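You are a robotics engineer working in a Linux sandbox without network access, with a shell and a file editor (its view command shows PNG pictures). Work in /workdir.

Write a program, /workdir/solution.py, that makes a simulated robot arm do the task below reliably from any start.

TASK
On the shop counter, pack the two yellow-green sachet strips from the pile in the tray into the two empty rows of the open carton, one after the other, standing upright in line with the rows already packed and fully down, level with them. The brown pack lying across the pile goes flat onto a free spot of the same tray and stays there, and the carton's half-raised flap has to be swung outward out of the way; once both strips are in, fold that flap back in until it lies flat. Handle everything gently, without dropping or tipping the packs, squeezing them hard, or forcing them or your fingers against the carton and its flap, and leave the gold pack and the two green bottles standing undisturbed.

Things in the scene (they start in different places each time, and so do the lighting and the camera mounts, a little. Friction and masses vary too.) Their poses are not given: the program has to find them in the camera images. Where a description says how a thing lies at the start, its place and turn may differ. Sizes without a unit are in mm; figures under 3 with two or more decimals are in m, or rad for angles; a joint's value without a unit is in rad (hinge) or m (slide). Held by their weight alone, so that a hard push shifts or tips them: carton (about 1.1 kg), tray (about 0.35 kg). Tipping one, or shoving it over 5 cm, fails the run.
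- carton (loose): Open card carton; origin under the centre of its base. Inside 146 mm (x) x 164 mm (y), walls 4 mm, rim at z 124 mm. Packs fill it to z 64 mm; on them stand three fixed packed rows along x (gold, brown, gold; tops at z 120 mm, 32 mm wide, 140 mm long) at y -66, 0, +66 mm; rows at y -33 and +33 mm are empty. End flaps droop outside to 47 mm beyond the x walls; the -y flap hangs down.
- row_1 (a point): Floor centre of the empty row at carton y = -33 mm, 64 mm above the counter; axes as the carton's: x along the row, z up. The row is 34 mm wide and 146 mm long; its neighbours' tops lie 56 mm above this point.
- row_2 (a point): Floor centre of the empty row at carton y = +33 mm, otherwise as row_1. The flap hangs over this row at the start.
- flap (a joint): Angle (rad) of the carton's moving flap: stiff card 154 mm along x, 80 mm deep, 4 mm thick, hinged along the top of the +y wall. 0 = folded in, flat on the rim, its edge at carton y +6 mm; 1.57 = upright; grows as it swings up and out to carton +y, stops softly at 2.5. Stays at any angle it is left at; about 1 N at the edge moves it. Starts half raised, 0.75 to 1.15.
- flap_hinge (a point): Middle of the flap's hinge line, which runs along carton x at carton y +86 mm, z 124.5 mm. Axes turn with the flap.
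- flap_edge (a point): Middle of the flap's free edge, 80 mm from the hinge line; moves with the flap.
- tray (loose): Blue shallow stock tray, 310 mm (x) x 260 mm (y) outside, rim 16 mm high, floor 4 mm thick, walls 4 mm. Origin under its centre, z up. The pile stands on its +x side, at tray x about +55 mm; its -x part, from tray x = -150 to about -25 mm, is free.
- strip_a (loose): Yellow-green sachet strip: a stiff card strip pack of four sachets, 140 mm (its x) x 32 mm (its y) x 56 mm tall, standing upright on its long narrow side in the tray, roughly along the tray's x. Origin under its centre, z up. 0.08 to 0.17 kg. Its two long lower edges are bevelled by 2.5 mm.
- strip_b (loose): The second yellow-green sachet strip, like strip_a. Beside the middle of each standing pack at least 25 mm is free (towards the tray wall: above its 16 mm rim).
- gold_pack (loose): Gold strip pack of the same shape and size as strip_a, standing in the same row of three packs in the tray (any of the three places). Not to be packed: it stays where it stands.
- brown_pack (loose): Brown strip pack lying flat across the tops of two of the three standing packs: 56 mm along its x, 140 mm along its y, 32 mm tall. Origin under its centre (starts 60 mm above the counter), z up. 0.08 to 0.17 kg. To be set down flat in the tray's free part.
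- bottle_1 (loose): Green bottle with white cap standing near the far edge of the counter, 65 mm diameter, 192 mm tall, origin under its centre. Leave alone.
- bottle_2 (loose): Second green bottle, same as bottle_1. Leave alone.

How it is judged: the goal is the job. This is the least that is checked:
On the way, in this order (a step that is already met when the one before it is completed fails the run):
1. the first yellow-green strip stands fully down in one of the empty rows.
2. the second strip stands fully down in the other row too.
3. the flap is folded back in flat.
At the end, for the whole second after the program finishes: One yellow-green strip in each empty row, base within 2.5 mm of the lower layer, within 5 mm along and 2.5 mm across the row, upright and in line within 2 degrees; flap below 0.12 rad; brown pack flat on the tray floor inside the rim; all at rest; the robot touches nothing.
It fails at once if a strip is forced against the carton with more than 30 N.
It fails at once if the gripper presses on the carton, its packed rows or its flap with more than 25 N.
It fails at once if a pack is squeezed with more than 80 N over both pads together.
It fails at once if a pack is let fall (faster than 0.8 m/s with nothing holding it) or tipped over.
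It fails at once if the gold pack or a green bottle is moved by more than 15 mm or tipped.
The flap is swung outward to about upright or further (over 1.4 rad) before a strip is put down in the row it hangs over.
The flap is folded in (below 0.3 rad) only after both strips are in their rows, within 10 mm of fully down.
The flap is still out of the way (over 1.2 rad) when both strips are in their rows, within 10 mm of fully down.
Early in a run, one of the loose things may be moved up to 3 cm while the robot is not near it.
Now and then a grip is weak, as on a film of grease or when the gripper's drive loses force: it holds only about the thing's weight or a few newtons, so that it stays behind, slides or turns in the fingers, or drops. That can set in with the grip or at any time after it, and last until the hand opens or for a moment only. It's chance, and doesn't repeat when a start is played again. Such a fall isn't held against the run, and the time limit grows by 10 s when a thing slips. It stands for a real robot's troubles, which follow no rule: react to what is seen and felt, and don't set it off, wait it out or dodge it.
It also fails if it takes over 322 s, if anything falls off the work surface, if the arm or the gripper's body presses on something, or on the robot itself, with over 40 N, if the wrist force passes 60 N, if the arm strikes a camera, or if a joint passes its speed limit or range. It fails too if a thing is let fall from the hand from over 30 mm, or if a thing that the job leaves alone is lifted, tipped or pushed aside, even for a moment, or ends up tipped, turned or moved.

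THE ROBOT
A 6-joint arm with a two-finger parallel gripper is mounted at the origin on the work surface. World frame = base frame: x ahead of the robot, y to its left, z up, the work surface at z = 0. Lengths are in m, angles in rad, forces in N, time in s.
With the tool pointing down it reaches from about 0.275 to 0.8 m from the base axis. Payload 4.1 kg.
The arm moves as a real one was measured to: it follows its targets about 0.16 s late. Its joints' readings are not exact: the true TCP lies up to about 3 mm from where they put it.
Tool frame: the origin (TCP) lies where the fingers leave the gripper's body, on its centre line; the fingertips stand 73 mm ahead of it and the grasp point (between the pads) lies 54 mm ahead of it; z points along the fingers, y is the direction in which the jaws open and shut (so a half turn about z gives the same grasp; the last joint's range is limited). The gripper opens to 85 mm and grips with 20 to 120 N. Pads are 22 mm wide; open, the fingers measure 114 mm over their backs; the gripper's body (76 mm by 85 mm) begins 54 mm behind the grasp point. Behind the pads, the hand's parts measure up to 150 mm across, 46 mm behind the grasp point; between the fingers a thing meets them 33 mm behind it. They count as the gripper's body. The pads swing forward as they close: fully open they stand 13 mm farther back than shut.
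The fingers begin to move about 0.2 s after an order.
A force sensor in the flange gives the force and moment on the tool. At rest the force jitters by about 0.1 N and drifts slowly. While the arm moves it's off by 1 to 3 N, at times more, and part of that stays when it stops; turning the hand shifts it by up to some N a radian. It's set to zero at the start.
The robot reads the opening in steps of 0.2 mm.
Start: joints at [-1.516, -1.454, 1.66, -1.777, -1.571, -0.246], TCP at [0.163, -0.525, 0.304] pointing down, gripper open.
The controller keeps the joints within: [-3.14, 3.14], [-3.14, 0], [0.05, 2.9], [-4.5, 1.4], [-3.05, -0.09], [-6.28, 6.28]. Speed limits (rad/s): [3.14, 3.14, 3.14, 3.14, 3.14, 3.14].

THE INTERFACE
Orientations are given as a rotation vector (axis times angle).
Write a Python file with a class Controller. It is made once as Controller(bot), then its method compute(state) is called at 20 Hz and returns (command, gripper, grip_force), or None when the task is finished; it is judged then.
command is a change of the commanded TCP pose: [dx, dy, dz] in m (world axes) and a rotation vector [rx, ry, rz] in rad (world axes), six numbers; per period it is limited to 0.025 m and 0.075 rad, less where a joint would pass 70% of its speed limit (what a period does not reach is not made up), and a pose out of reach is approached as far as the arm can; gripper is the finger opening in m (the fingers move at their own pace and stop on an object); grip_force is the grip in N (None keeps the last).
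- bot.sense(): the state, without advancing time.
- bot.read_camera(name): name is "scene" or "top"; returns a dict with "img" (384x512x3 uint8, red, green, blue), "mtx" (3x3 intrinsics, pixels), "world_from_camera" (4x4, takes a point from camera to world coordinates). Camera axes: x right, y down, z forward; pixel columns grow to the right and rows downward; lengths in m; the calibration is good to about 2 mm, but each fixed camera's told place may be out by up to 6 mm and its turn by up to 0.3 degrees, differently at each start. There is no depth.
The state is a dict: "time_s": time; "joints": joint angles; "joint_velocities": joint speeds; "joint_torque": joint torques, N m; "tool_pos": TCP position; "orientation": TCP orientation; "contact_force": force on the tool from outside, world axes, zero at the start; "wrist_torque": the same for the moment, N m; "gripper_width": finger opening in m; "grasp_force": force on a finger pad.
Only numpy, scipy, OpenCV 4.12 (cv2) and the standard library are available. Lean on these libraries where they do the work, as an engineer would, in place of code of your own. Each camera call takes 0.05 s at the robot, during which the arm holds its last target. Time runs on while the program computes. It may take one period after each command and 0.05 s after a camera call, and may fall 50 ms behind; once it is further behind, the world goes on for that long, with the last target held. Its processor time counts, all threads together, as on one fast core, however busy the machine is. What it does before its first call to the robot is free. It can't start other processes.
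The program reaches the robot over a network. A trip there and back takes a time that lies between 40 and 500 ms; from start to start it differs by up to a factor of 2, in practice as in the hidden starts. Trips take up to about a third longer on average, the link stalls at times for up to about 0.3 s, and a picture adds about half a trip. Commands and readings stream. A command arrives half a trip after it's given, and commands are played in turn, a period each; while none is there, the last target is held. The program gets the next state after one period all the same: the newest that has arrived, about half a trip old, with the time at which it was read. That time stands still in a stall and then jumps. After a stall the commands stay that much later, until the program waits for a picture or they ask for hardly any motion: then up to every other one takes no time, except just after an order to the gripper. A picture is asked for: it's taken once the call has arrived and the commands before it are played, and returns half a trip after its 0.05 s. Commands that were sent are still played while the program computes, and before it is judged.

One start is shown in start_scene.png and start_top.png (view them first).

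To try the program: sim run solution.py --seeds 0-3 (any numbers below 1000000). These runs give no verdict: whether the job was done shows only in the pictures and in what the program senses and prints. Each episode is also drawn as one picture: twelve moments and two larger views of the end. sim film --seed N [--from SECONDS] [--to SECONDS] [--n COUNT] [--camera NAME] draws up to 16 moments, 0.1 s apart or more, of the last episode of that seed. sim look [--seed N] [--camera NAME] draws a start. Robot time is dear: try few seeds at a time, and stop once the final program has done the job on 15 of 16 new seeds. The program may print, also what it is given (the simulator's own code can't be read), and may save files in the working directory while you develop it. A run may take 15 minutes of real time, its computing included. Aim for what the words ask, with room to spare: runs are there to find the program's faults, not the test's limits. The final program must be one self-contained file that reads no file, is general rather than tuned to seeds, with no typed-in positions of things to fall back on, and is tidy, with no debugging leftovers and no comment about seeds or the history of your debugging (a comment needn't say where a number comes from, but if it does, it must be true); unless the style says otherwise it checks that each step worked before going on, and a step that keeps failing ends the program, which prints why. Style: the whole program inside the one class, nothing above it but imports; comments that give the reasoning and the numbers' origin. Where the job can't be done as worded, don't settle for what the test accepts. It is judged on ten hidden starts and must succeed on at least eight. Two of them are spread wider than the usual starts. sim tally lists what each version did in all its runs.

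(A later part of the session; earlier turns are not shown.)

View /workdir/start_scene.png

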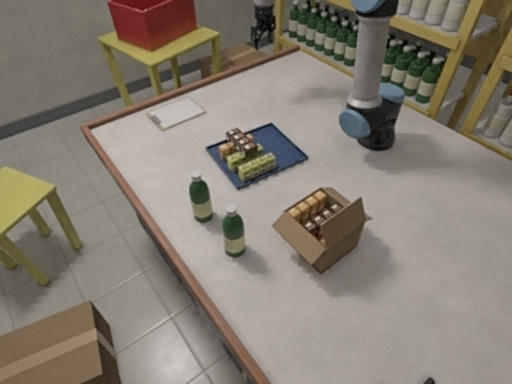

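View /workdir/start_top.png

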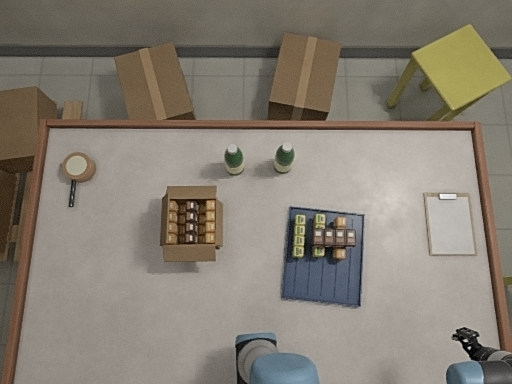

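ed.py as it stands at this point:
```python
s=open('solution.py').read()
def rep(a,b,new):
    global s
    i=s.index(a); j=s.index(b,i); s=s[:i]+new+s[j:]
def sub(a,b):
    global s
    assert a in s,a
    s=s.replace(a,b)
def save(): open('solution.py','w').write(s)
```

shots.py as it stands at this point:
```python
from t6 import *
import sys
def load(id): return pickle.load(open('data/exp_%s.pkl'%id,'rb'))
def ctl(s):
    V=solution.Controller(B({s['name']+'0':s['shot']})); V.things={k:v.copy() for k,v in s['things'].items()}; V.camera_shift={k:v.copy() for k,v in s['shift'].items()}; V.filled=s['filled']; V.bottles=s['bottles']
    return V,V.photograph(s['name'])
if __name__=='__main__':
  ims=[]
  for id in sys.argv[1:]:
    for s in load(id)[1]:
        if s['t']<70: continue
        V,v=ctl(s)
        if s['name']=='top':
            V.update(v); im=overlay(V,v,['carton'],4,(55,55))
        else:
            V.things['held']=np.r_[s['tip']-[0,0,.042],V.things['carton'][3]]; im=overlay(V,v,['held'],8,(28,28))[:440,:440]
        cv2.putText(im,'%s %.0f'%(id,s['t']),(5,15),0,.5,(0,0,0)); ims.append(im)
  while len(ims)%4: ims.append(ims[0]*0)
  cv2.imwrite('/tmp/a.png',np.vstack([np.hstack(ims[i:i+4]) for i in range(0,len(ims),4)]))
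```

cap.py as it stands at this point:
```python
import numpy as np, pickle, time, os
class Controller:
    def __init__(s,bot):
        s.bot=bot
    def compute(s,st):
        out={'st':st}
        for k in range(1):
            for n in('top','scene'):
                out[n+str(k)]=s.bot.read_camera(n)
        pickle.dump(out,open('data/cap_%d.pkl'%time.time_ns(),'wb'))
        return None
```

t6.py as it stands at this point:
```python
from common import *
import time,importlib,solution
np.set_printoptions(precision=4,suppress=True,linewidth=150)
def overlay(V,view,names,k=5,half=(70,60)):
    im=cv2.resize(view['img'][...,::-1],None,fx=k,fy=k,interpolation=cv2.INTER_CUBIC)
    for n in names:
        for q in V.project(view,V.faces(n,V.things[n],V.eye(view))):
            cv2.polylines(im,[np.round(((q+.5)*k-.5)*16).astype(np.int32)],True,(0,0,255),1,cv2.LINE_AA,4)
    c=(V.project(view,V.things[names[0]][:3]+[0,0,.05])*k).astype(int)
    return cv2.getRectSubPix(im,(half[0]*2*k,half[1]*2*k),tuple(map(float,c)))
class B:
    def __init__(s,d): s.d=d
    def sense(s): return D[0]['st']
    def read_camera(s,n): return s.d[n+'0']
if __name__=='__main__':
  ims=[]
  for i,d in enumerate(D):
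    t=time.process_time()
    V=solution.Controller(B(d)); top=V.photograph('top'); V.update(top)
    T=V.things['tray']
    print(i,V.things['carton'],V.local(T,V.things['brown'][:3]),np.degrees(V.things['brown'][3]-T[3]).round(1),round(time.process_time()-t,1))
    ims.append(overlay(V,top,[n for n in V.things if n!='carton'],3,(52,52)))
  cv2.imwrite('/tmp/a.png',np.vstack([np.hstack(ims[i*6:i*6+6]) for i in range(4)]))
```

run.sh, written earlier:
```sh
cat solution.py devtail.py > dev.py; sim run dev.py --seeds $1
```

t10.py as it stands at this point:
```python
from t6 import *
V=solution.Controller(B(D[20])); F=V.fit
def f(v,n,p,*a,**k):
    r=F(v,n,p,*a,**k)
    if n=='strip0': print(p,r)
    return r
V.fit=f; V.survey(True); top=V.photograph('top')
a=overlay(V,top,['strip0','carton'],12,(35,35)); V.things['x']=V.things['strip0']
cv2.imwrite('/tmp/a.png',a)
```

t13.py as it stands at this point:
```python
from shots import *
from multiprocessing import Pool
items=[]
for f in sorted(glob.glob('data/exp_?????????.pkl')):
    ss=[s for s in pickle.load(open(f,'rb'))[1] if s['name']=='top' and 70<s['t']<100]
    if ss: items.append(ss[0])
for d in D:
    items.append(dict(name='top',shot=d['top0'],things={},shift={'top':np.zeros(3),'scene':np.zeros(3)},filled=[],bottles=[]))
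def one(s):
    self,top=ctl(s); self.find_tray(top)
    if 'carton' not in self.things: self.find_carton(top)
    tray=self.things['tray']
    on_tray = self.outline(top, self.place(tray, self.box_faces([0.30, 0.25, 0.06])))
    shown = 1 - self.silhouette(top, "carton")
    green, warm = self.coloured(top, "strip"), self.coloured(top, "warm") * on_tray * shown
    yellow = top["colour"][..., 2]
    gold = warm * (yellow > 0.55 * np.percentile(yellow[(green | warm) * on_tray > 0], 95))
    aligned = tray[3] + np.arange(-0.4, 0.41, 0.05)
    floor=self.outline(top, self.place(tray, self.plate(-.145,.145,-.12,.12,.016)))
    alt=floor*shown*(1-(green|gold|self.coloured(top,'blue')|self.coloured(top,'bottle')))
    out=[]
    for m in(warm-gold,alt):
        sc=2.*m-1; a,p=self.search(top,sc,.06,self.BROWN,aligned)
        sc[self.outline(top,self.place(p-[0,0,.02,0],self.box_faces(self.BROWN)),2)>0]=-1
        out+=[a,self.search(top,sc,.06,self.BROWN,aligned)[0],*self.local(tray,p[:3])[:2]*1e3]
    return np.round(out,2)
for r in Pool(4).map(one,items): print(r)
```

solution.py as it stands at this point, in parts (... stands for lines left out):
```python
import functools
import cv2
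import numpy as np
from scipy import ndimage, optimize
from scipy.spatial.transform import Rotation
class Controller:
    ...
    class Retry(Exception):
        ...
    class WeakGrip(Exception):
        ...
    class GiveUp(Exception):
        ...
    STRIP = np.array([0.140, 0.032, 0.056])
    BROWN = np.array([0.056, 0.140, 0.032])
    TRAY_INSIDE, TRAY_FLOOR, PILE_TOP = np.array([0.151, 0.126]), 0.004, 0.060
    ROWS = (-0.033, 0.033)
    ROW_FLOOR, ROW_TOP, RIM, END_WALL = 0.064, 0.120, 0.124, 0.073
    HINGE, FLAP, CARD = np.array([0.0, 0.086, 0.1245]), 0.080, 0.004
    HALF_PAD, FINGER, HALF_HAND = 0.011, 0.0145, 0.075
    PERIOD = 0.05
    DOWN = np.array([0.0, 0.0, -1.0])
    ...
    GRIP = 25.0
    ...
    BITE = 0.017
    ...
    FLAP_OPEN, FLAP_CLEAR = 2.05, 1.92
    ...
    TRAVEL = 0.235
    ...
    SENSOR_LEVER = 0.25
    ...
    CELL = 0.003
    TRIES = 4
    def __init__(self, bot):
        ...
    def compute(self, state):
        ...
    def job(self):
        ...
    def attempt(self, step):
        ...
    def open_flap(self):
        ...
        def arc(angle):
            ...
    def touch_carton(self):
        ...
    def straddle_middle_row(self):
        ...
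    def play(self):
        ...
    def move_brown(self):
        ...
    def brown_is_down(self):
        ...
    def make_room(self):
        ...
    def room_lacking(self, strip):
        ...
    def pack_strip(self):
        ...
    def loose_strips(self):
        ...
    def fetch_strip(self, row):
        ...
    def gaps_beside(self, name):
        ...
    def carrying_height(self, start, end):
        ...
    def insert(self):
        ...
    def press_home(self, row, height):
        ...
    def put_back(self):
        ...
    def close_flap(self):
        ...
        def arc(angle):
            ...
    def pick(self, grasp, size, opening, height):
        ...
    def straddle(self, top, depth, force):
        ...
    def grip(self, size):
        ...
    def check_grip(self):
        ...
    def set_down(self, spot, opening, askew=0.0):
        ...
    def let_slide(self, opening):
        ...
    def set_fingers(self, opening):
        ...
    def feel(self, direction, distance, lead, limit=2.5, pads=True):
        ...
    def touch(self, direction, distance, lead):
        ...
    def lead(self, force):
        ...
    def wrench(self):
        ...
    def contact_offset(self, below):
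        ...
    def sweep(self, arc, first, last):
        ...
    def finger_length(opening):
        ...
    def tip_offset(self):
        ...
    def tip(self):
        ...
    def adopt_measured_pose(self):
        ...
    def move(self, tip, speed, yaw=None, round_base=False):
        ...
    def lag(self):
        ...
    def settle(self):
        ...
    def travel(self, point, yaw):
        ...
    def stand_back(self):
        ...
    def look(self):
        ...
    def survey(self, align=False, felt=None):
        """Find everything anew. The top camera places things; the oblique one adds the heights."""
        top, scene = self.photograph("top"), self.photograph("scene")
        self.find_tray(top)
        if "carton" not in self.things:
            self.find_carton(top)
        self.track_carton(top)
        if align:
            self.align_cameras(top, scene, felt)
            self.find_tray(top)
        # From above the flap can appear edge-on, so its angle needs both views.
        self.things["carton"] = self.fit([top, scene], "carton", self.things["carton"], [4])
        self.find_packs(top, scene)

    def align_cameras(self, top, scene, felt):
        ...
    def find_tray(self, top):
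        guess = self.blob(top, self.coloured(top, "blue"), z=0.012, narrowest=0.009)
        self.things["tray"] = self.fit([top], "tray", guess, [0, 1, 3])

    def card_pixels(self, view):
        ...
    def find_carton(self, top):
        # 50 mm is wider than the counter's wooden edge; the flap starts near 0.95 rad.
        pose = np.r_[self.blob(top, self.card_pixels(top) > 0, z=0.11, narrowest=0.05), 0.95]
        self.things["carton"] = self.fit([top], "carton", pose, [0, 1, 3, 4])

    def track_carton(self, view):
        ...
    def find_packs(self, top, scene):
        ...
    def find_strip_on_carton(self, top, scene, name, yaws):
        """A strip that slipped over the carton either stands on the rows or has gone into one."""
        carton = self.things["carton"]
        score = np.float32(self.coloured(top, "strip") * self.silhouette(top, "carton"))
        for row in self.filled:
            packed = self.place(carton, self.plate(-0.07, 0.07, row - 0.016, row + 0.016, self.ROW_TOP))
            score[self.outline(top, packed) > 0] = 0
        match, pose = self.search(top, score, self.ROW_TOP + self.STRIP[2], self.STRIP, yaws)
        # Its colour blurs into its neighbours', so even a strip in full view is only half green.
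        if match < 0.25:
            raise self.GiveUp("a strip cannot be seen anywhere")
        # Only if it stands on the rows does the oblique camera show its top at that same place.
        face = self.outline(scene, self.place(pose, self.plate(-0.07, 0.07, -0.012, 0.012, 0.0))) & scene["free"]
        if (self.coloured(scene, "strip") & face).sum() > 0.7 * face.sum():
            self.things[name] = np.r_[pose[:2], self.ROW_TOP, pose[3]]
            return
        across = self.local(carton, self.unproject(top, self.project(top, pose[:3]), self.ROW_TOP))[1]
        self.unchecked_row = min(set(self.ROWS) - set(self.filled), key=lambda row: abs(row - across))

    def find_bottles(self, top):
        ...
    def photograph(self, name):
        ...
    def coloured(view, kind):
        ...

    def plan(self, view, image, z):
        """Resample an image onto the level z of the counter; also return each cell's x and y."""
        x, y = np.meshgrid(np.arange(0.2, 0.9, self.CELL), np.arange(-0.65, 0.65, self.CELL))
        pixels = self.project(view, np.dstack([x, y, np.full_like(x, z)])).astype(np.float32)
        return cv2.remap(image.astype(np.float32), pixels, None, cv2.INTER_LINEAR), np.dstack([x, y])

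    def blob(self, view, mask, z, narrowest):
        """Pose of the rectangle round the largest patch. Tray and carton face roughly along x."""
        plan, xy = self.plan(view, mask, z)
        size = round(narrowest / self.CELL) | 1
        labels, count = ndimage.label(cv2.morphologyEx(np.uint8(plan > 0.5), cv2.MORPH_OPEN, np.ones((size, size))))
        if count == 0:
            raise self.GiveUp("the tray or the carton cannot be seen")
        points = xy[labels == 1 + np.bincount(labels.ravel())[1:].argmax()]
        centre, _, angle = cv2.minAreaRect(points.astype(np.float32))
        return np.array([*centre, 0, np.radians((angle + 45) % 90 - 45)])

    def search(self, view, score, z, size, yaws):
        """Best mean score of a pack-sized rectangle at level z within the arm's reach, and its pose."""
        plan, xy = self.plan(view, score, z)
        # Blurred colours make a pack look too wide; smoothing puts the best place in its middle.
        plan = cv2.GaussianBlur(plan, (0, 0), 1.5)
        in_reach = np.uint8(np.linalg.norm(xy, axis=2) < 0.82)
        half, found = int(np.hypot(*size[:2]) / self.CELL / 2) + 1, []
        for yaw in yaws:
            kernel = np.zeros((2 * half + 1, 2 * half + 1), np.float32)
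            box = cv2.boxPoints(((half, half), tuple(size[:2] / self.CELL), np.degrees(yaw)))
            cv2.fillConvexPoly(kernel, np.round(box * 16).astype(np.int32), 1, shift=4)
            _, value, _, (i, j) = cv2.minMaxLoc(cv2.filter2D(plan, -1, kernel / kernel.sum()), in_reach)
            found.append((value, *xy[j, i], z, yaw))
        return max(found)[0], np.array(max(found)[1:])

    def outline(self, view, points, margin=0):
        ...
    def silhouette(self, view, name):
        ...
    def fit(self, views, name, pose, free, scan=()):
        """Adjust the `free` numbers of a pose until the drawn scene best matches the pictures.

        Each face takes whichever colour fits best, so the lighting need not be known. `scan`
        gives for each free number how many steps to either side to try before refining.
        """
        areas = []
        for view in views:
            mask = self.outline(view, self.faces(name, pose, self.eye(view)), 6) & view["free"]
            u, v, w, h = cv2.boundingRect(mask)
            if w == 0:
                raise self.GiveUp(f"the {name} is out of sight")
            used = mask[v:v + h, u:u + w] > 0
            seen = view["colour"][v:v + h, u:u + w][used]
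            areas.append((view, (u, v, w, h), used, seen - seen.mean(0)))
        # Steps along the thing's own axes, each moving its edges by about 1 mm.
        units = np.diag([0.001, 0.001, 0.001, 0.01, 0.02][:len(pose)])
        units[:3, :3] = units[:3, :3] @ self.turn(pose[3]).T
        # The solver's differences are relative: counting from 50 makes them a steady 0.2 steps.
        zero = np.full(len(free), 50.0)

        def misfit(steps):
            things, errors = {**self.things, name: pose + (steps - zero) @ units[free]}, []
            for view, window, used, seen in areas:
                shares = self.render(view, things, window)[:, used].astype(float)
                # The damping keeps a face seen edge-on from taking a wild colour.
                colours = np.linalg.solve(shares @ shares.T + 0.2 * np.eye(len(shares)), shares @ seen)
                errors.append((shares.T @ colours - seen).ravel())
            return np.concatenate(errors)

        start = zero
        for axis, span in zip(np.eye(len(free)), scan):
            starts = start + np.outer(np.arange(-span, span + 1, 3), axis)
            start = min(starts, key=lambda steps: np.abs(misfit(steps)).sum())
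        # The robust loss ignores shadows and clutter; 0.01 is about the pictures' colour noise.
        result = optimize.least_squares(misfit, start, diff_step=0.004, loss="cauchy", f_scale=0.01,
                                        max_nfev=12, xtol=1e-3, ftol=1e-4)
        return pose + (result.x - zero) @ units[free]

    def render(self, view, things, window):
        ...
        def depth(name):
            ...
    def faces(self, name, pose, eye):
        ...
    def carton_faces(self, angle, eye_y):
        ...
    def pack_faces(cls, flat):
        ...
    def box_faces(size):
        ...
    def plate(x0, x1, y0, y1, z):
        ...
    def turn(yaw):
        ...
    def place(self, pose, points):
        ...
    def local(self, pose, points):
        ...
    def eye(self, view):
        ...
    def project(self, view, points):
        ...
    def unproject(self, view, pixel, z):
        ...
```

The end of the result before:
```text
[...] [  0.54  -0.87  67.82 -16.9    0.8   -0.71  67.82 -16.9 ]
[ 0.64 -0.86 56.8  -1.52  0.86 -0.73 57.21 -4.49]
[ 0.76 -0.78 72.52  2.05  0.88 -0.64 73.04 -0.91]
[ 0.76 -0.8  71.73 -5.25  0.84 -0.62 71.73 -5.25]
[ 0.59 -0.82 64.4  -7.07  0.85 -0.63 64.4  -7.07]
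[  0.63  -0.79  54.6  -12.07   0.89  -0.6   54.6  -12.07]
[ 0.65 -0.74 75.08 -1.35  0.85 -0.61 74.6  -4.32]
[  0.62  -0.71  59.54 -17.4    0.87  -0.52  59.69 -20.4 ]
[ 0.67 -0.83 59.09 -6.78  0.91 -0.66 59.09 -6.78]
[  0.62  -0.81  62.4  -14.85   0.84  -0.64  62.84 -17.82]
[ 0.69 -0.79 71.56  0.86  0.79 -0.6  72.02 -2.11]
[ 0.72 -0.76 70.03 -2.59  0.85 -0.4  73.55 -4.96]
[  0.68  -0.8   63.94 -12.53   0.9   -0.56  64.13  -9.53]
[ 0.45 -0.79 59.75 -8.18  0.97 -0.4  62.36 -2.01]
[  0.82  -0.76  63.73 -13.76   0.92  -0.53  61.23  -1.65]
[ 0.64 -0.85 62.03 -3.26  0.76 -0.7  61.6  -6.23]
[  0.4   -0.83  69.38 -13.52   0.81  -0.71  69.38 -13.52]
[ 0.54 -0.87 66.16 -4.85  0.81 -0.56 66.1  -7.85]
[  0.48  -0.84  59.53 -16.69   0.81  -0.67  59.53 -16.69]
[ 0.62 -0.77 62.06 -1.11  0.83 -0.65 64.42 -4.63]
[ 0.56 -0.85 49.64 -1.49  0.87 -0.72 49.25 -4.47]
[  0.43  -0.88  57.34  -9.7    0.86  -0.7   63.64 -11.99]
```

```bash
cd /workdir; python3 - <<'E'
from ed import *
sub("# Its colour blurs into its neighbours', so even a strip in full view is only half green.","# Its colour blurs into its neighbours', so a strip in a row is only two thirds green.")
sub("# The robust loss ignores shadows and clutter; 0.01 is about the pictures' colour noise.","# With the robust loss, shadows and clutter (errors well over 0.01) count for little.")
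save()
E
time sim run solution.py --seeds 100-107
```

```text
seed 100: ran (201.32 s, 8.02 s of it while the program computed)
  peaks (forces smoothed over 0.04 s; joint_speed as a share of its limit): {'wrist_N': 10.65, 'joint_speed': 0.4}
  printed:
    Done: both strips are packed and the flap is folded in.
seed 101: ran (203.27 s, 6.94 s of it while the program computed)
  peaks (forces smoothed over 0.04 s; joint_speed as a share of its limit): {'wrist_N': 9.79, 'joint_speed': 0.46}
  printed:
    Done: both strips are packed and the flap is folded in.
seed 102: ran (15.0 s, 2.43 s of it while the program computed)
  peaks (forces smoothed over 0.04 s; joint_speed as a share of its limit): {'wrist_N': 2.02, 'joint_speed': 0.58}
  printed:
    Giving up: the arm cannot reach the place.
seed 103: ran (203.53 s, 8.47 s of it while the program computed)
  peaks (forces smoothed over 0.04 s; joint_speed as a share of its limit): {'wrist_N': 10.1, 'joint_speed': 0.46}
  printed:
    Done: both strips are packed and the flap is folded in.
seed 104: ran (206.51 s, 9.43 s of it while the program computed)
  peaks (forces smoothed over 0.04 s; joint_speed as a share of its limit): {'wrist_N': 10.34, 'joint_speed': 0.41}
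  printed:
    At 146 s the grip went weak: gripping anew.
    Done: both strips are packed and the flap is folded in.
seed 105: ran (178.02 s, 9.03 s of it while the program computed)
  peaks (forces smoothed over 0.04 s; joint_speed as a share of its limit): {'wrist_N': 9.24, 'joint_speed': 0.4}
  printed:
    Done: both strips are packed and the flap is folded in.
seed 106: ran (196.8 s, 7.88 s of it while the program computed)
  peaks (forces smoothed over 0.04 s; joint_speed as a share of its limit): {'wrist_N': 10.25, 'joint_speed': 0.46}
  printed:
    Done: both strips are packed and the flap is folded in.
seed 107: ran (195.63 s, 8.68 s of it while the program computed)
  peaks (forces smoothed over 0.04 s; joint_speed as a share of its limit): {'wrist_N': 10.01, 'joint_speed': 0.4}
  printed:
    Done: both strips are packed and the flap is folded in.
seed 100 drawn, picture: /workdir/pics/film_49_100.png
seed 101 drawn, picture: /workdir/pics/film_49_101.png
seed 102 drawn, picture: /workdir/pics/film_49_102.png
seed 103 drawn, picture: /workdir/pics/film_49_103.png
seed 104 drawn, picture: /workdir/pics/film_49_104.png
seed 105 drawn, picture: /workdir/pics/film_49_105.png
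seed 106 drawn, picture: /workdir/pics/film_49_106.png
seed 107 drawn, picture: /workdir/pics/film_49_107.png
8 run

real	7m55.534s
user	0m0.040s
sys	0m0.000s
```

View /workdir/pics/film_49_102.png

```bash
cd /workdir; sh run.sh 102; python3 - <<'E'
from shots import *
import os
f=max(glob.glob('data/exp_*'),key=os.path.getmtime)
for l in pickle.load(open(f,'rb'))[0][20::6]: print('%.2f'%l['time_s'],l['tool_pos'],(l['target']-l['tool_pos'])*1e3,l['joints'],np.abs(l['joint_velocities']).max().round(2))
E
```

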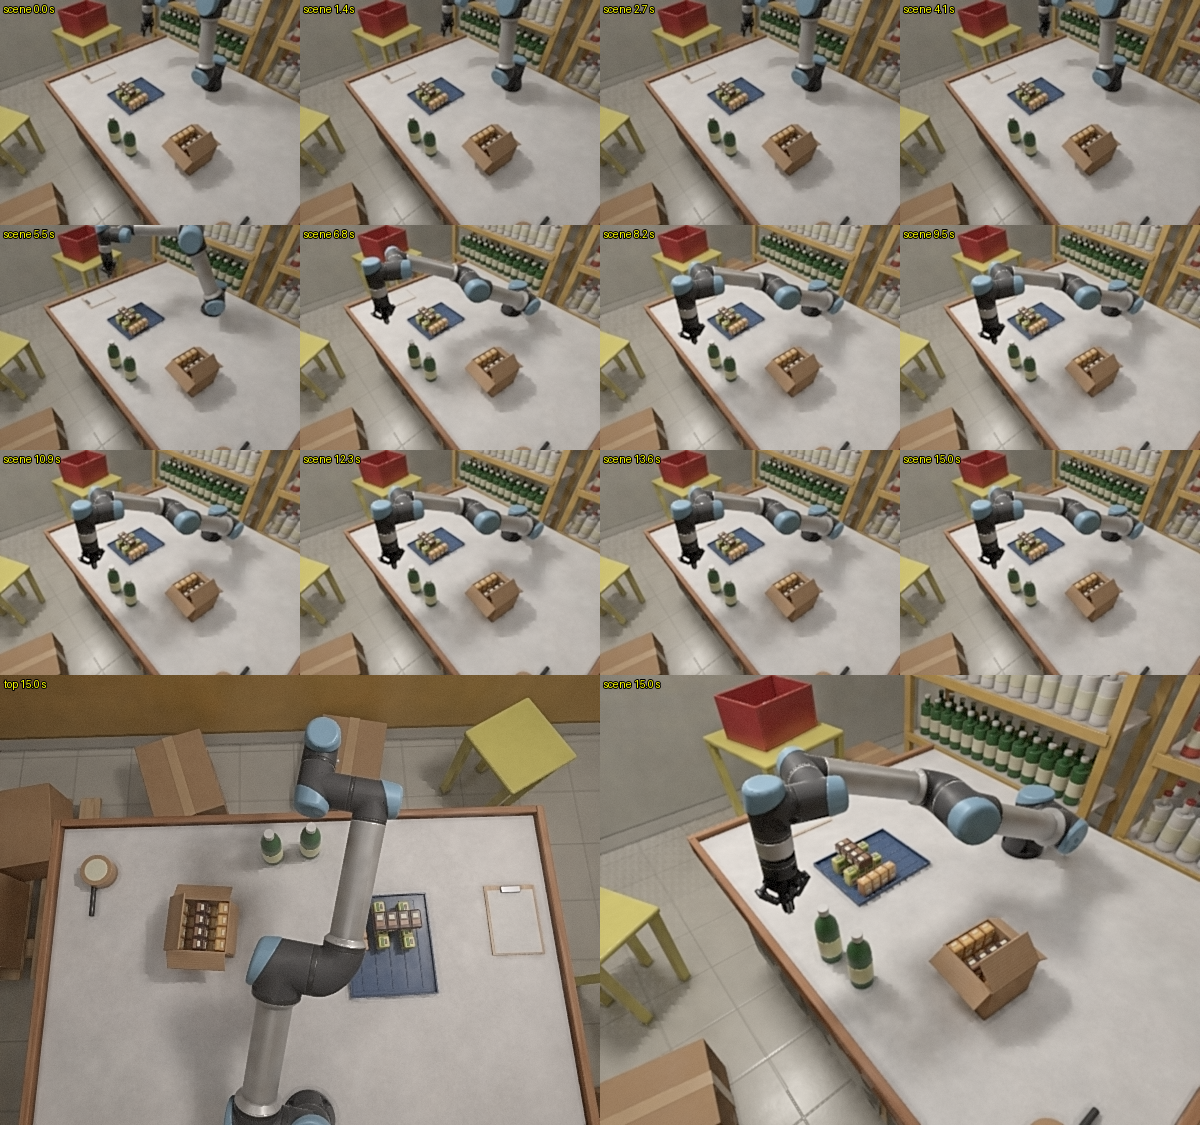

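```text
seed 102: ran (14.95 s, 2.38 s of it while the program computed)
  peaks (forces smoothed over 0.04 s; joint_speed as a share of its limit): {'wrist_N': 1.95, 'joint_speed': 0.58}
  printed:
    id 675985564
    0.0 look carton [ 0.9316 -0.0623  0.     -0.0457  0.8061] brown [ 0.062 -0.018  0.06 ] shift [-4.0042 -2.8038] [6.0063 4.2058] [0. 0.] [] 
    Giving up: the arm cannot reach the place.
seed 102 drawn, picture: /workdir/pics/film_50_102.png
1 run
4.11 [ 0.1955 -0.5316  0.304 ] [109.8769  -6.1974   0.2643] [-1.4573 -1.4145  1.6148 -1.7711 -1.5708 -0.1723] 0.25
4.46 [ 0.2431 -0.537   0.3041] [146.0576   8.7874   0.3828] [-1.3751 -1.3599  1.5488 -1.7597 -1.5708 -0.0695] 0.28
4.75 [ 0.3015 -0.538   0.3044] [182.6002  35.3961   0.3449] [-1.279  -1.295   1.466  -1.7418 -1.5708  0.0516] 0.5
5.09 [ 0.3966 -0.5269  0.3047] [186.738   68.7049   0.3282] [-1.1302 -1.1918  1.3257 -1.7046 -1.5708  0.2389] 0.58
5.39 [ 0.4921 -0.5     0.305 ] [186.8465 104.5135   0.3103] [-0.9856 -1.0861  1.171  -1.6557 -1.5708  0.4213] 0.62
5.65 [ 0.5775 -0.4617  0.3053] [186.0862 142.7021   0.2846] [-0.8567 -0.9841  1.0118 -1.5985 -1.5708  0.5842] 0.67
5.99 [ 0.6861 -0.3905  0.3056] [146.0057 153.6834   0.1409] [-0.688  -0.8289  0.752  -1.4938 -1.5708  0.7979] 0.88
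6.27 [ 0.7637 -0.3204  0.3062] [118.5847 161.2307  -0.2379] [-0.5598 -0.6678  0.4601 -1.363  -1.5708  0.9605] 1.38
6.48 [ 0.8095 -0.2636  0.3047] [104.719  166.1455   1.3777] [-0.4729 -0.495   0.129  -1.2085 -1.5704  1.0711] 0.88
6.89 [ 0.8493 -0.1551  0.2928] [80.5755 92.8205 13.4115] [-0.3368 -0.4381  0.0516 -1.2087 -1.5693  1.2432] 0.21
7.19 [ 0.8614 -0.1067  0.2877] [70.3984 49.1633 18.4979] [-0.2784 -0.4296  0.051  -1.2272 -1.5703  1.319 ] 0.27
7.47 [ 0.8692 -0.066   0.2835] [62.6604  8.487  22.6767] [-0.23   -0.4228  0.051  -1.242  -1.5714  1.3796] 0.15
7.79 [ 0.8714 -0.0518  0.2821] [60.4195 -5.736  24.0851] [-0.2132 -0.4205  0.051  -1.2472 -1.572   1.4011] 0.01
8.08 [ 0.8715 -0.0514  0.2821] [60.3572 -6.1152 24.1229] [-0.2127 -0.4205  0.051  -1.2474 -1.5721  1.4019] 0.0
8.38 [ 0.8715 -0.0514  0.282 ] [60.3535 -6.1144 24.132 ] [-0.2127 -0.4205  0.051  -1.2474 -1.5721  1.4019] 0.0
8.69 [ 0.8715 -0.0514  0.282 ] [60.3512 -6.1139 24.1307] [-0.2127 -0.4205  0.051  -1.2474 -1.5721  1.4019] 0.0
8.92 [ 0.8715 -0.0514  0.282 ] [60.3501 -6.1267 24.1307] [-0.2127 -0.4205  0.051  -1.2474 -1.572   1.4019] 0.0
9.27 [ 0.8715 -0.0514  0.2821] [60.3538 -6.1039 24.126 ] [-0.2128 -0.4205  0.051  -1.2474 -1.5721  1.4019] 0.0
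9.58 [ 0.8715 -0.0514  0.282 ] [ 0.282  -0.0278  0.1128] [-0.2127 -0.4205  0.051  -1.2474 -1.5721  1.4019] 0.0
9.89 [ 0.8715 -0.0514  0.2821] [11.5468 -1.1435  4.6063] [-0.2127 -0.4205  0.051  -1.2474 -1.5721  1.4019] 0.0
10.19 [ 0.8715 -0.0516  0.2821] [31.9791 -3.0523 12.7664] [-0.213  -0.4205  0.051  -1.2474 -1.5717  1.4017] 0.0
10.47 [ 0.8715 -0.0521  0.2821] [51.5384 -4.5739 20.5602] [-0.2139 -0.4205  0.051  -1.2476 -1.5701  1.4012] 0.01
10.76 [ 0.8716 -0.0529  0.2822] [60.2215 -4.6828 24.0252] [-0.2154 -0.4205  0.051  -1.2479 -1.5676  1.4004] 0.01
11.07 [ 0.8717 -0.0536  0.2822] [60.1583 -3.9017 23.9625] [-0.2168 -0.4206  0.051  -1.2481 -1.5652  1.3996] 0.01
11.31 [ 0.8717 -0.0539  0.2822] [60.136  -3.6461 23.9316] [-0.2173 -0.4206  0.051  -1.2482 -1.5645  1.3994] 0.0
11.68 [ 0.8717 -0.0539  0.2822] [60.1283 -3.6454 23.9348] [-0.2173 -0.4206  0.051  -1.2482 -1.5643  1.3993] 0.0
11.98 [ 0.8717 -0.0539  0.2822] [60.1289 -3.635  23.9348] [-0.2173 -0.4206  0.051  -1.2482 -1.5643  1.3993] 0.0
12.29 [ 0.8717 -0.0539  0.2822] [60.1306 -3.6304 23.9406] [-0.2173 -0.4206  0.051  -1.2482 -1.5644  1.3993] 0.0
12.58 [ 0.8717 -0.0539  0.2822] [60.133  -3.6228 23.9419] [-0.2173 -0.4206  0.051  -1.2482 -1.5644  1.3994] 0.0
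12.86 [ 0.8717 -0.0539  0.2822] [60.1278 -3.6322 23.9392] [-0.2173 -0.4206  0.051  -1.2482 -1.5644  1.3993] 0.0
13.18 [ 0.8717 -0.0539  0.2822] [60.1307 -3.6329 23.9462] [-0.2173 -0.4206  0.051  -1.2482 -1.5644  1.3993] 0.0
```

```bash
cd /workdir; python3 - <<'E'
from ed import *
rep("    def blob(","    def search(",'''    def blob(self, view, mask, z):
        """Pose of the rectangle round the thickest patch. Tray and carton face roughly along x."""
        plan, xy = self.plan(view, mask, z)
        solid = np.uint8(ndimage.binary_fill_holes(plan > 0.5))
        # Drop all that is under 75 mm wide, such as the counter's wooden edge and the floor behind it.
        solid = cv2.morphologyEx(solid, cv2.MORPH_OPEN, np.ones((25, 25)), borderType=cv2.BORDER_CONSTANT, borderValue=0)
        if not solid.any():
            raise self.GiveUp("the tray or the carton cannot be seen")
        labels, _ = ndimage.label(solid)
        thickness = ndimage.distance_transform_edt(np.pad(solid, 1))[1:-1, 1:-1]
        centre, _, angle = cv2.minAreaRect(np.float32(xy[labels == labels.flat[thickness.argmax()]]))
        return np.array([*centre, 0, np.radians((angle + 45) % 90 - 45)])

''')
sub('''        guess = self.blob(top, self.coloured(top, "blue"), z=0.012, narrowest=0.009)
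        self.things["tray"] = self.fit([top], "tray", guess, [0, 1, 3])''','''        # The packs can hide the rim, so the tray's patch is the hull of its largest blue piece.
        contours, _ = cv2.findContours(self.coloured(top, "blue"), cv2.RETR_EXTERNAL, cv2.CHAIN_APPROX_SIMPLE)
        patch = np.zeros_like(top["free"])
        if contours:
            cv2.fillConvexPoly(patch, cv2.convexHull(max(contours, key=cv2.contourArea)), 1)
        self.things["tray"] = self.fit([top], "tray", self.blob(top, patch, z=0.012), [0, 1, 3])''') if 0 else None
sub('''        guess = self.blob(top, self.coloured(top, "blue"), z=0.012, narrowest=0.009)
''','''        guess = self.blob(top, self.coloured(top, "blue"), z=0.012, narrowest=0.009)
''')
sub("def blob(self, view, mask, z):","def blob(self, view, mask, z, narrowest):")
sub("""        # Drop all that is under 75 mm wide, such as the counter's wooden edge and the floor behind it.
        solid = cv2.morphologyEx(solid, cv2.MORPH_OPEN, np.ones((25, 25)), borderType""","""        kernel = np.ones((round(narrowest / self.CELL) | 1,) * 2)
        solid = cv2.morphologyEx(solid, cv2.MORPH_OPEN, kernel, borderType""")
sub("""        # 50 mm is wider than the counter's wooden edge; the flap starts near 0.95 rad.
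        pose = np.r_[self.blob(top, self.card_pixels(top) > 0, z=0.11, narrowest=0.05), 0.95]""","""        # 75 mm is wider than the counter's wooden edge and what the map shows of the floor
        # beyond it, which can have the card's colour. The flap starts at about 0.95 rad.
        pose = np.r_[self.blob(top, self.card_pixels(top) > 0, z=0.11, narrowest=0.075), 0.95]""")
sub("""        self.track_carton(top)
        if align:""","""        self.track_carton(top)
        if self.card_pixels(top)[self.silhouette(top, "carton") > 0].mean() < 0.5:
            raise self.GiveUp("the carton's model does not match the picture")
        if align:""")
save()
E
mkdir -p old; sim run cap.py --seeds 102 >/dev/null; sim run cap.py --seeds 200-279 | grep -c ran
cat > t14.py <<'E'
from t6 import *
from multiprocessing import Pool
def one(d):
    V=solution.Controller(B(d))
    try: V.survey(align=True)
    except Exception as e: return repr(e),np.zeros((190,320,3),'uint8'),None
    top=V.photograph('top'); c=V.things['carton'].copy(); T=V.things['tray']; E=[]
    card=V.card_pixels(top)[V.silhouette(top,'carton')>0].mean()
    for dx in([.03,0],[0,.03],[-.02,-.02]):
        V.things['carton']=c+np.r_[dx,0,0,0]; V.track_carton(V.photograph('scene')); E.append(np.linalg.norm((V.things['carton']-c)[:2])*1e3)
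    V.things['carton']=c
    L={n:np.r_[V.local(T,p[:3])[:2]*1e3,np.degrees(p[3]-T[3])] for n,p in V.things.items() if n not in('tray','carton')}
    ys=sorted(L[n][1] for n in L if n!='brown')
    row=np.r_[c[[0,1,3,4]],T[[0,1,3]],card,max(E),V.camera_shift['top'][:2]*1e3,L['brown'],ys,min(L[n][0] for n in L),max(L[n][0] for n in L),max(abs(L[n][2]) for n in L),min(abs(V.local(c,V.things[n][:3])[1]) for n in V.loose_strips()),max(abs(V.room_lacking(V.things[n])) for n in V.loose_strips()),min(np.linalg.norm(b-V.things[n][:2]) for b in V.bottles for n in ['brown','carton']+V.loose_strips())]
    return '',None,row
R=Pool(4).map(one,D)
for i,r in enumerate(R):
    if r[0]: print(i,r[0])
A=np.array([r[2] for r in R if r[2] is not None])
for k,n in enumerate('cx cy cyaw flap tx ty tyaw card track shx shy bx by byaw y0 y1 y2 minx maxx maxyaw stripy lack bottle'.split()):
    o=np.argsort(A[:,k]); print(n,A[o[:3],k].round(3),o[:3],A[o[-3:],k].round(3),o[-3:])
E
OMP_NUM_THREADS=1 python3 t14.py
```

```text
80
cx [0.435 0.448 0.455] [38 13 49] [0.666 0.666 0.671] [45 87  9]
cy [-0.34  -0.324 -0.322] [17 88 60] [0.29  0.293 0.302] [11 53 24]
cyaw [-0.197 -0.196 -0.188] [  1  35 103] [0.176 0.196 0.2  ] [ 0 44 55]
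flap [0.669 0.714 0.723] [17 61 33] [1.129 1.16  1.166] [29 75 27]
tx [0.422 0.422 0.428] [11 55 91] [0.628 0.636 0.637] [ 0 61 10]
ty [-0.326 -0.325 -0.302] [73 27 96] [0.308 0.313 0.322] [104  88  68]
tyaw [-0.195 -0.194 -0.192] [ 39 104  13] [0.187 0.196 0.2  ] [52 21 97]
card [0.919 0.943 0.945] [22 52 61] [1. 1. 1.] [ 25  43 104]
track [0.013 0.014 0.015] [96 31  3] [0.973 1.156 1.963] [74 18 17]
shx [-5.154 -4.816 -4.176] [  1 103  13] [4.415 5.056 5.157] [45 17 16]
shy [-5.086 -4.989 -4.417] [58 25 62] [4.177 6.622 6.906] [81 17 33]
bx [46.62  47.018 47.105] [104 102  99] [70.489 70.775 72.278] [38 98 70]
by [-18.267 -17.347 -16.927] [24 76 95] [-6.412 -6.336 -5.898] [10 83 45]
byaw [-4.717 -4.303 -4.303] [100  23  79] [4.293 4.624 4.722] [85 99 31]
y0 [-48.951 -48.812 -48.686] [24 46 12] [-42.455 -41.891 -41.678] [21 14 86]
y1 [18.904 20.299 20.515] [53 63 76] [27.888 28.259 28.305] [54 82 16]
y2 [86.54  86.557 86.584] [94 41 34] [93.201 93.33  93.543] [27 79  3]
minx [45.7   46.06  46.098] [26 16  0] [58.728 59.274 59.63 ] [ 4 78 98]
maxx [53.335 53.97  54.784] [35 96 89] [70.489 70.775 72.278] [38 98 70]
maxyaw [1.041 1.175 1.3  ] [55 22 97] [4.624 4.717 4.722] [ 99 100  31]
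stripy [0.169 0.174 0.178] [45 20 71] [0.55  0.563 0.661] [ 49 104  88]
lack [0. 0. 0.] [0 1 2] [0. 0. 0.] [102 103 104]
bottle [0.127 0.141 0.144] [10  2 61] [0.299 0.301 0.319] [24 17 27]
```

```bash
cd /workdir; sim run solution.py --seeds 300-307 | tee f1.txt | grep -v -e printed: -e drawn
```

```text
seed 300: ran (203.9 s, 6.97 s of it while the program computed)
  peaks (forces smoothed over 0.04 s; joint_speed as a share of its limit): {'wrist_N': 10.4, 'joint_speed': 0.47}
    Done: both strips are packed and the flap is folded in.
seed 301: ran (215.11 s, 8.23 s of it while the program computed)
  peaks (forces smoothed over 0.04 s; joint_speed as a share of its limit): {'wrist_N': 9.71, 'joint_speed': 0.46}
    Done: both strips are packed and the flap is folded in.
seed 302: ran (197.76 s, 7.49 s of it while the program computed)
  peaks (forces smoothed over 0.04 s; joint_speed as a share of its limit): {'wrist_N': 10.23, 'joint_speed': 0.46}
    Done: both strips are packed and the flap is folded in.
seed 303: ran (191.06 s, 6.7 s of it while the program computed)
  peaks (forces smoothed over 0.04 s; joint_speed as a share of its limit): {'wrist_N': 24.55, 'joint_speed': 0.47}
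    At 137 s the grip went weak: gripping anew.
    Done: both strips are packed and the flap is folded in.
seed 304: ran (195.9 s, 8.61 s of it while the program computed)
  peaks (forces smoothed over 0.04 s; joint_speed as a share of its limit): {'wrist_N': 9.76, 'joint_speed': 0.4}
    Done: both strips are packed and the flap is folded in.
seed 305: ran (195.04 s, 7.91 s of it while the program computed)
  peaks (forces smoothed over 0.04 s; joint_speed as a share of its limit): {'wrist_N': 22.46, 'joint_speed': 0.47}
    Done: both strips are packed and the flap is folded in.
seed 306: ran (197.32 s, 8.25 s of it while the program computed)
  peaks (forces smoothed over 0.04 s; joint_speed as a share of its limit): {'wrist_N': 10.2, 'joint_speed': 0.47}
    Done: both strips are packed and the flap is folded in.
seed 307: ran (200.67 s, 8.02 s of it while the program computed)
  peaks (forces smoothed over 0.04 s; joint_speed as a share of its limit): {'wrist_N': 9.75, 'joint_speed': 0.41}
    Done: both strips are packed and the flap is folded in.
8 run
```

```bash
cd /workdir; sim run solution.py --seeds 308-315 | tee f2.txt | grep -v -e printed: -e drawn; python3 - <<'E'
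import cv2,glob,numpy as np,os
I=[]
for s in range(300,316):
    im=cv2.imread(max(glob.glob('pics/film_*_%d.png'%s),key=os.path.getmtime))[800:1040,110:490]
    im=cv2.resize(im,None,fx=1.3,fy=1.3,interpolation=2); cv2.putText(im,str(s),(5,300),0,.7,(0,0,255),2); I.append(im)
cv2.imwrite('/tmp/a.png',np.vstack([np.hstack(I[i:i+4]) for i in range(0,16,4)]))
E
```

View /tmp/a.png

```text
seed 308: ran (207.37 s, 8.14 s of it while the program computed)
  peaks (forces smoothed over 0.04 s; joint_speed as a share of its limit): {'wrist_N': 9.65, 'joint_speed': 0.47}
    At 64 s the grip went weak: gripping anew.
    Done: both strips are packed and the flap is folded in.
seed 309: ran (205.04 s, 7.47 s of it while the program computed)
  peaks (forces smoothed over 0.04 s; joint_speed as a share of its limit): {'wrist_N': 10.5, 'joint_speed': 0.4}
    Done: both strips are packed and the flap is folded in.
seed 310: ran (181.58 s, 7.62 s of it while the program computed)
  peaks (forces smoothed over 0.04 s; joint_speed as a share of its limit): {'wrist_N': 11.05, 'joint_speed': 0.39}
    Done: both strips are packed and the flap is folded in.
seed 311: ran (220.87 s, 9.13 s of it while the program computed)
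  peaks (forces smoothed over 0.04 s; joint_speed as a share of its limit): {'wrist_N': 10.34, 'joint_speed': 0.41}
    At 72 s the grip went weak: gripping anew.
    Done: both strips are packed and the flap is folded in.
seed 312: ran (217.88 s, 8.69 s of it while the program computed)
  peaks (forces smoothed over 0.04 s; joint_speed as a share of its limit): {'wrist_N': 10.65, 'joint_speed': 0.4}
    At 115 s the grip went weak: gripping anew.
    Done: both strips are packed and the flap is folded in.
seed 313: ran (187.27 s, 7.86 s of it while the program computed)
  peaks (forces smoothed over 0.04 s; joint_speed as a share of its limit): {'wrist_N': 10.7, 'joint_speed': 0.4}
    Done: both strips are packed and the flap is folded in.
seed 314: ran (214.98 s, 7.95 s of it while the program computed)
  peaks (forces smoothed over 0.04 s; joint_speed as a share of its limit): {'wrist_N': 9.05, 'joint_speed': 0.46}
    Done: both strips are packed and the flap is folded in.
seed 315: ran (205.07 s, 10.23 s of it while the program computed)
  peaks (forces smoothed over 0.04 s; joint_speed as a share of its limit): {'wrist_N': 10.56, 'joint_speed': 0.39}
    At 67 s the grip went weak: gripping anew.
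    Done: both strips are packed and the flap is folded in.
8 run
```

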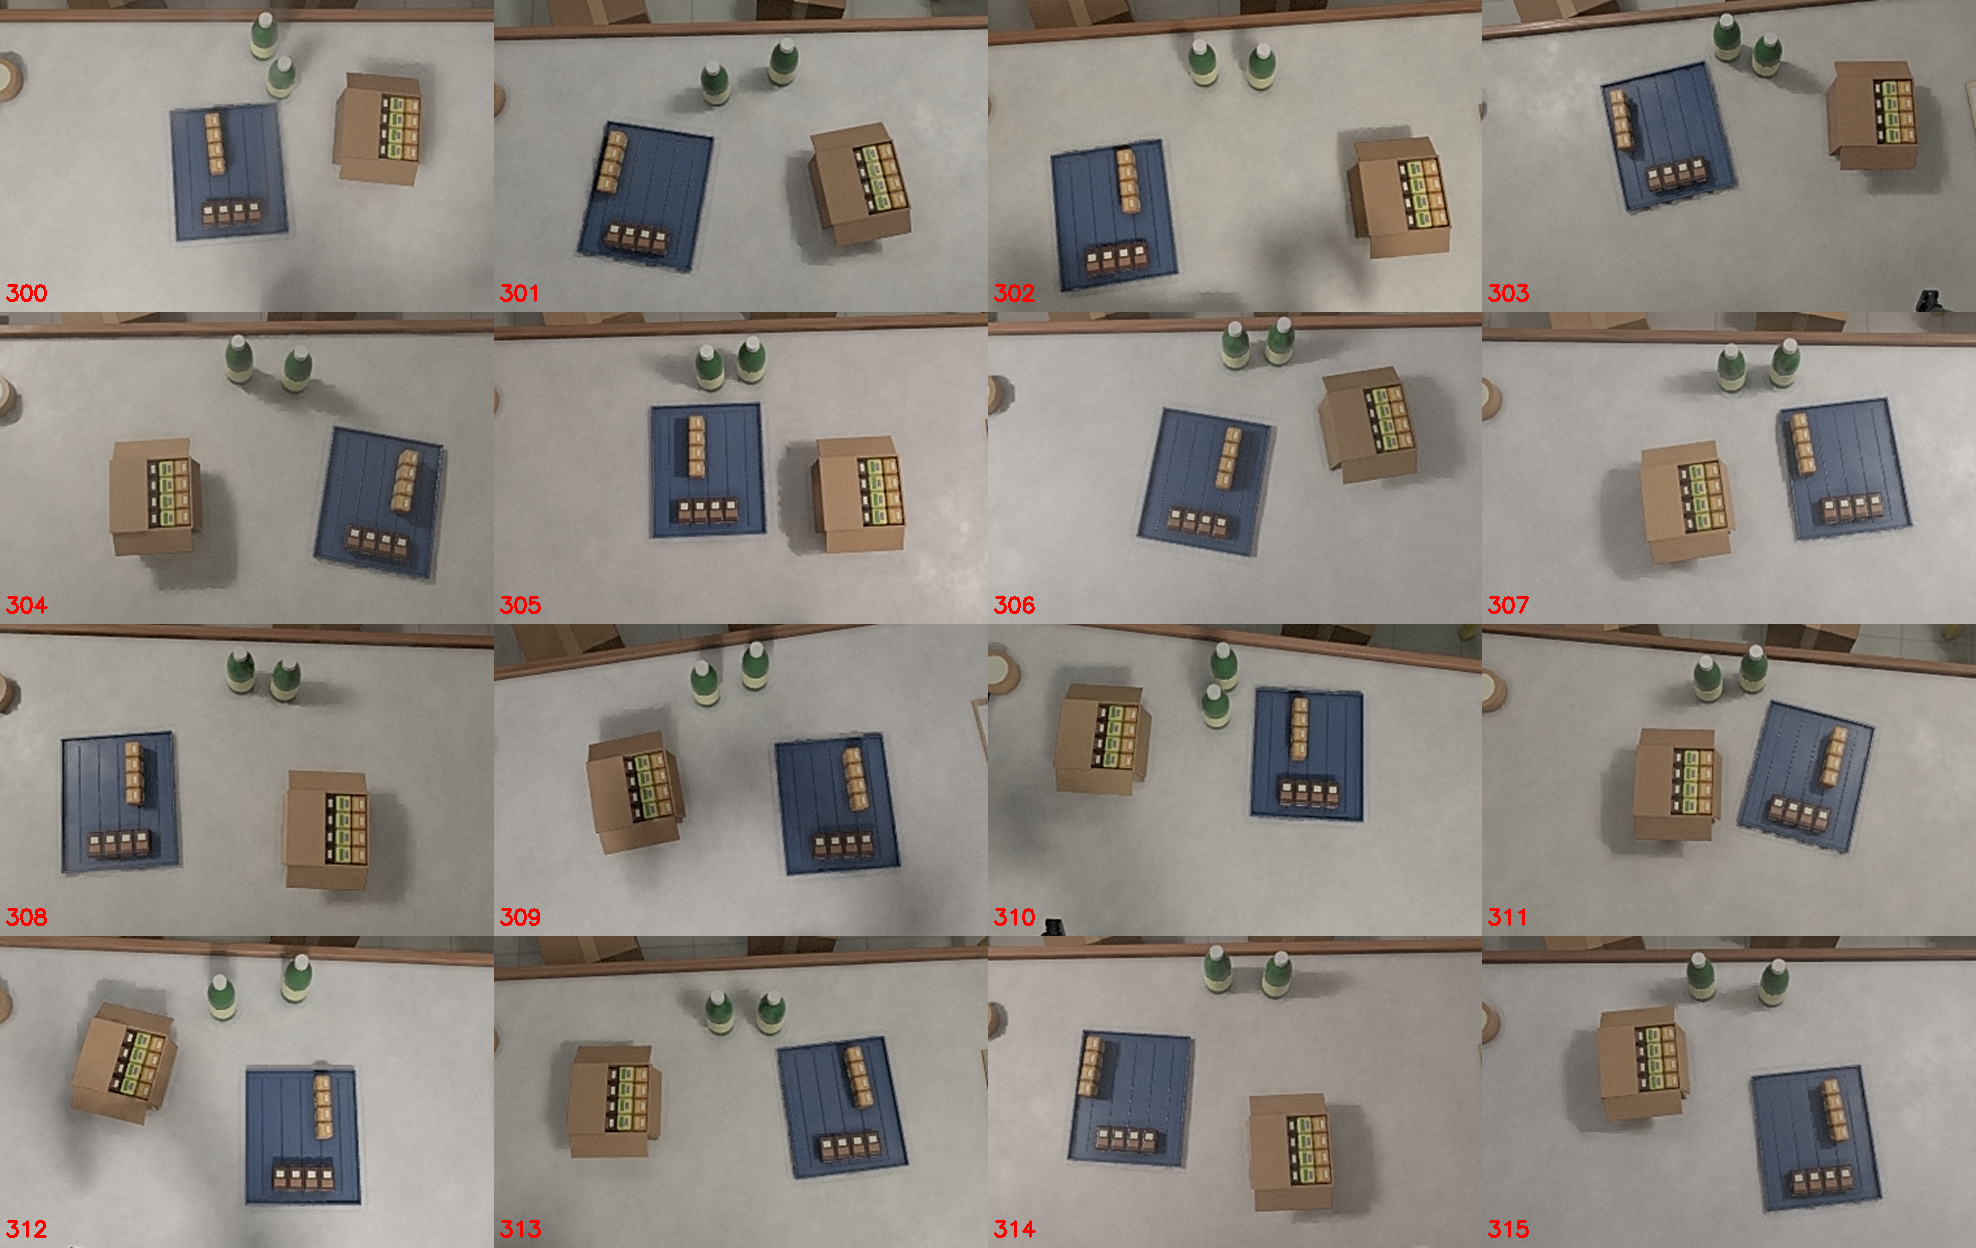

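```bash
cd /workdir; sim film --seed 305 --from 60 --to 82 --n 16 --camera scene; sim tally | tail -15; python3 - <<'E'
from shots import *
for f in sorted(glob.glob('data/exp_?????????.pkl')):
    S=[s for s in pickle.load(open(f,'rb'))[1] if s['name']=='top' and s['t']>100 and 'gold' in s['things']]
    if len(S)>1: G=np.array([s['things']['gold'] for s in S]); print(np.ptp(G[:,:2],axis=0).max().round(4),end=' ')
import ast
t=ast.parse(open('solution.py').read()); print([type(n).__name__ for n in t.body])
src=open('solution.py').read()
print([n.name for n in t.body[-1].body if isinstance(n,ast.FunctionDef) and src.count(n.name)<2], max(map(len,src.splitlines())))
E
grep -n -i -e seed -e debug -e "open(" solution.py
```

```text
picture: /workdir/pics/part_0_305.png
versions 1-3: 106 runs
version 4, dev.py: 2 runs, on seeds 2-3; peak wrist force 43 N, highest fall 8 mm, largest shift of a thing to be left alone 0 mm
version 5, dev.py: 4 runs, on seeds 2-5; peak wrist force 26 N, highest fall 6 mm, largest shift of a thing to be left alone 0 mm
version 6, dev.py: 4 runs, on seeds 6-9; peak wrist force 11 N, highest fall 11 mm, largest shift of a thing to be left alone 0 mm
version 7, injD.py: 1 runs, on seeds 7; peak wrist force 10 N, highest fall 61 mm, largest shift of a thing to be left alone 0 mm
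version 8, injB.py: 1 runs, on seeds 3; peak wrist force 18 N, highest fall 179 mm, largest shift of a thing to be left alone 0 mm
version 9, injC.py: 1 runs, on seeds 4; peak wrist force 11 N, highest fall 14 mm, largest shift of a thing to be left alone 0 mm
version 10, injA.py: 1 runs, on seeds 10; peak wrist force 14 N, highest fall 10 mm, largest shift of a thing to be left alone 0 mm
version 11, injE.py: 1 runs, on seeds 13; peak wrist force 9 N, highest fall 162 mm, largest shift of a thing to be left alone 0 mm
version 12, injD.py: 1 runs, on seeds 7; peak wrist force 10 N, highest fall 13 mm, largest shift of a thing to be left alone 0 mm
version 13, solution.py: 8 runs, on seeds 100-107; peak wrist force 11 N, highest fall 7 mm, largest shift of a thing to be left alone 0 mm
version 14, dev.py: 1 runs, on seeds 102; peak wrist force 2 N, highest fall 0 mm, largest shift of a thing to be left alone 0 mm
version 15, solution.py as it stands: 16 runs, on seeds 300-315; peak wrist force 25 N, highest fall 8 mm, largest shift of a thing to be left alone 0 mm
0.0002 0.0001 0.0001 0.001 0.001 0.0008 0.0018 0.0011 0.0003 0.0004 0.0013 0.0001 0.0003 0.0004 ['Import', 'Import', 'Import', 'ImportFrom', 'ImportFrom', 'ClassDef']
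['__init__', 'compute'] 126
```

View /workdir/pics/part_0_305.png

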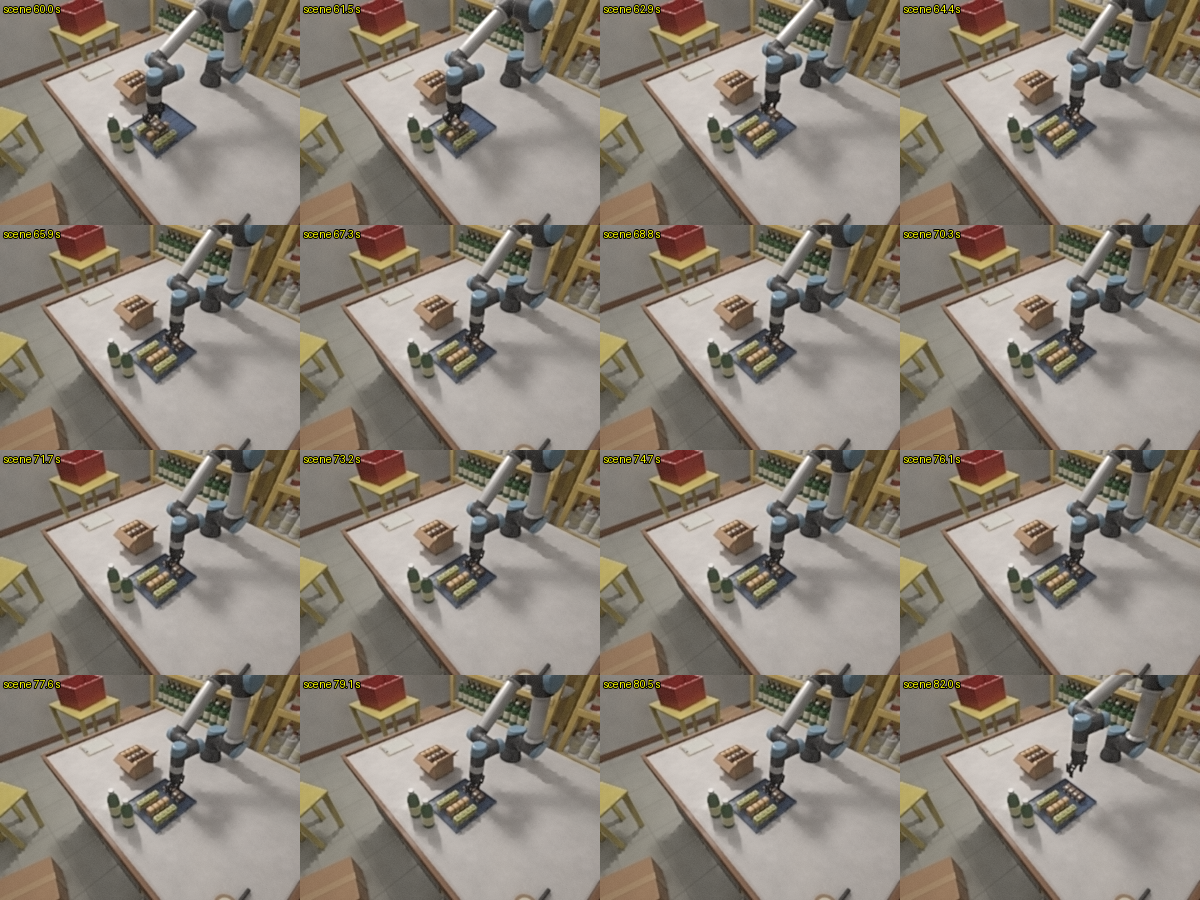

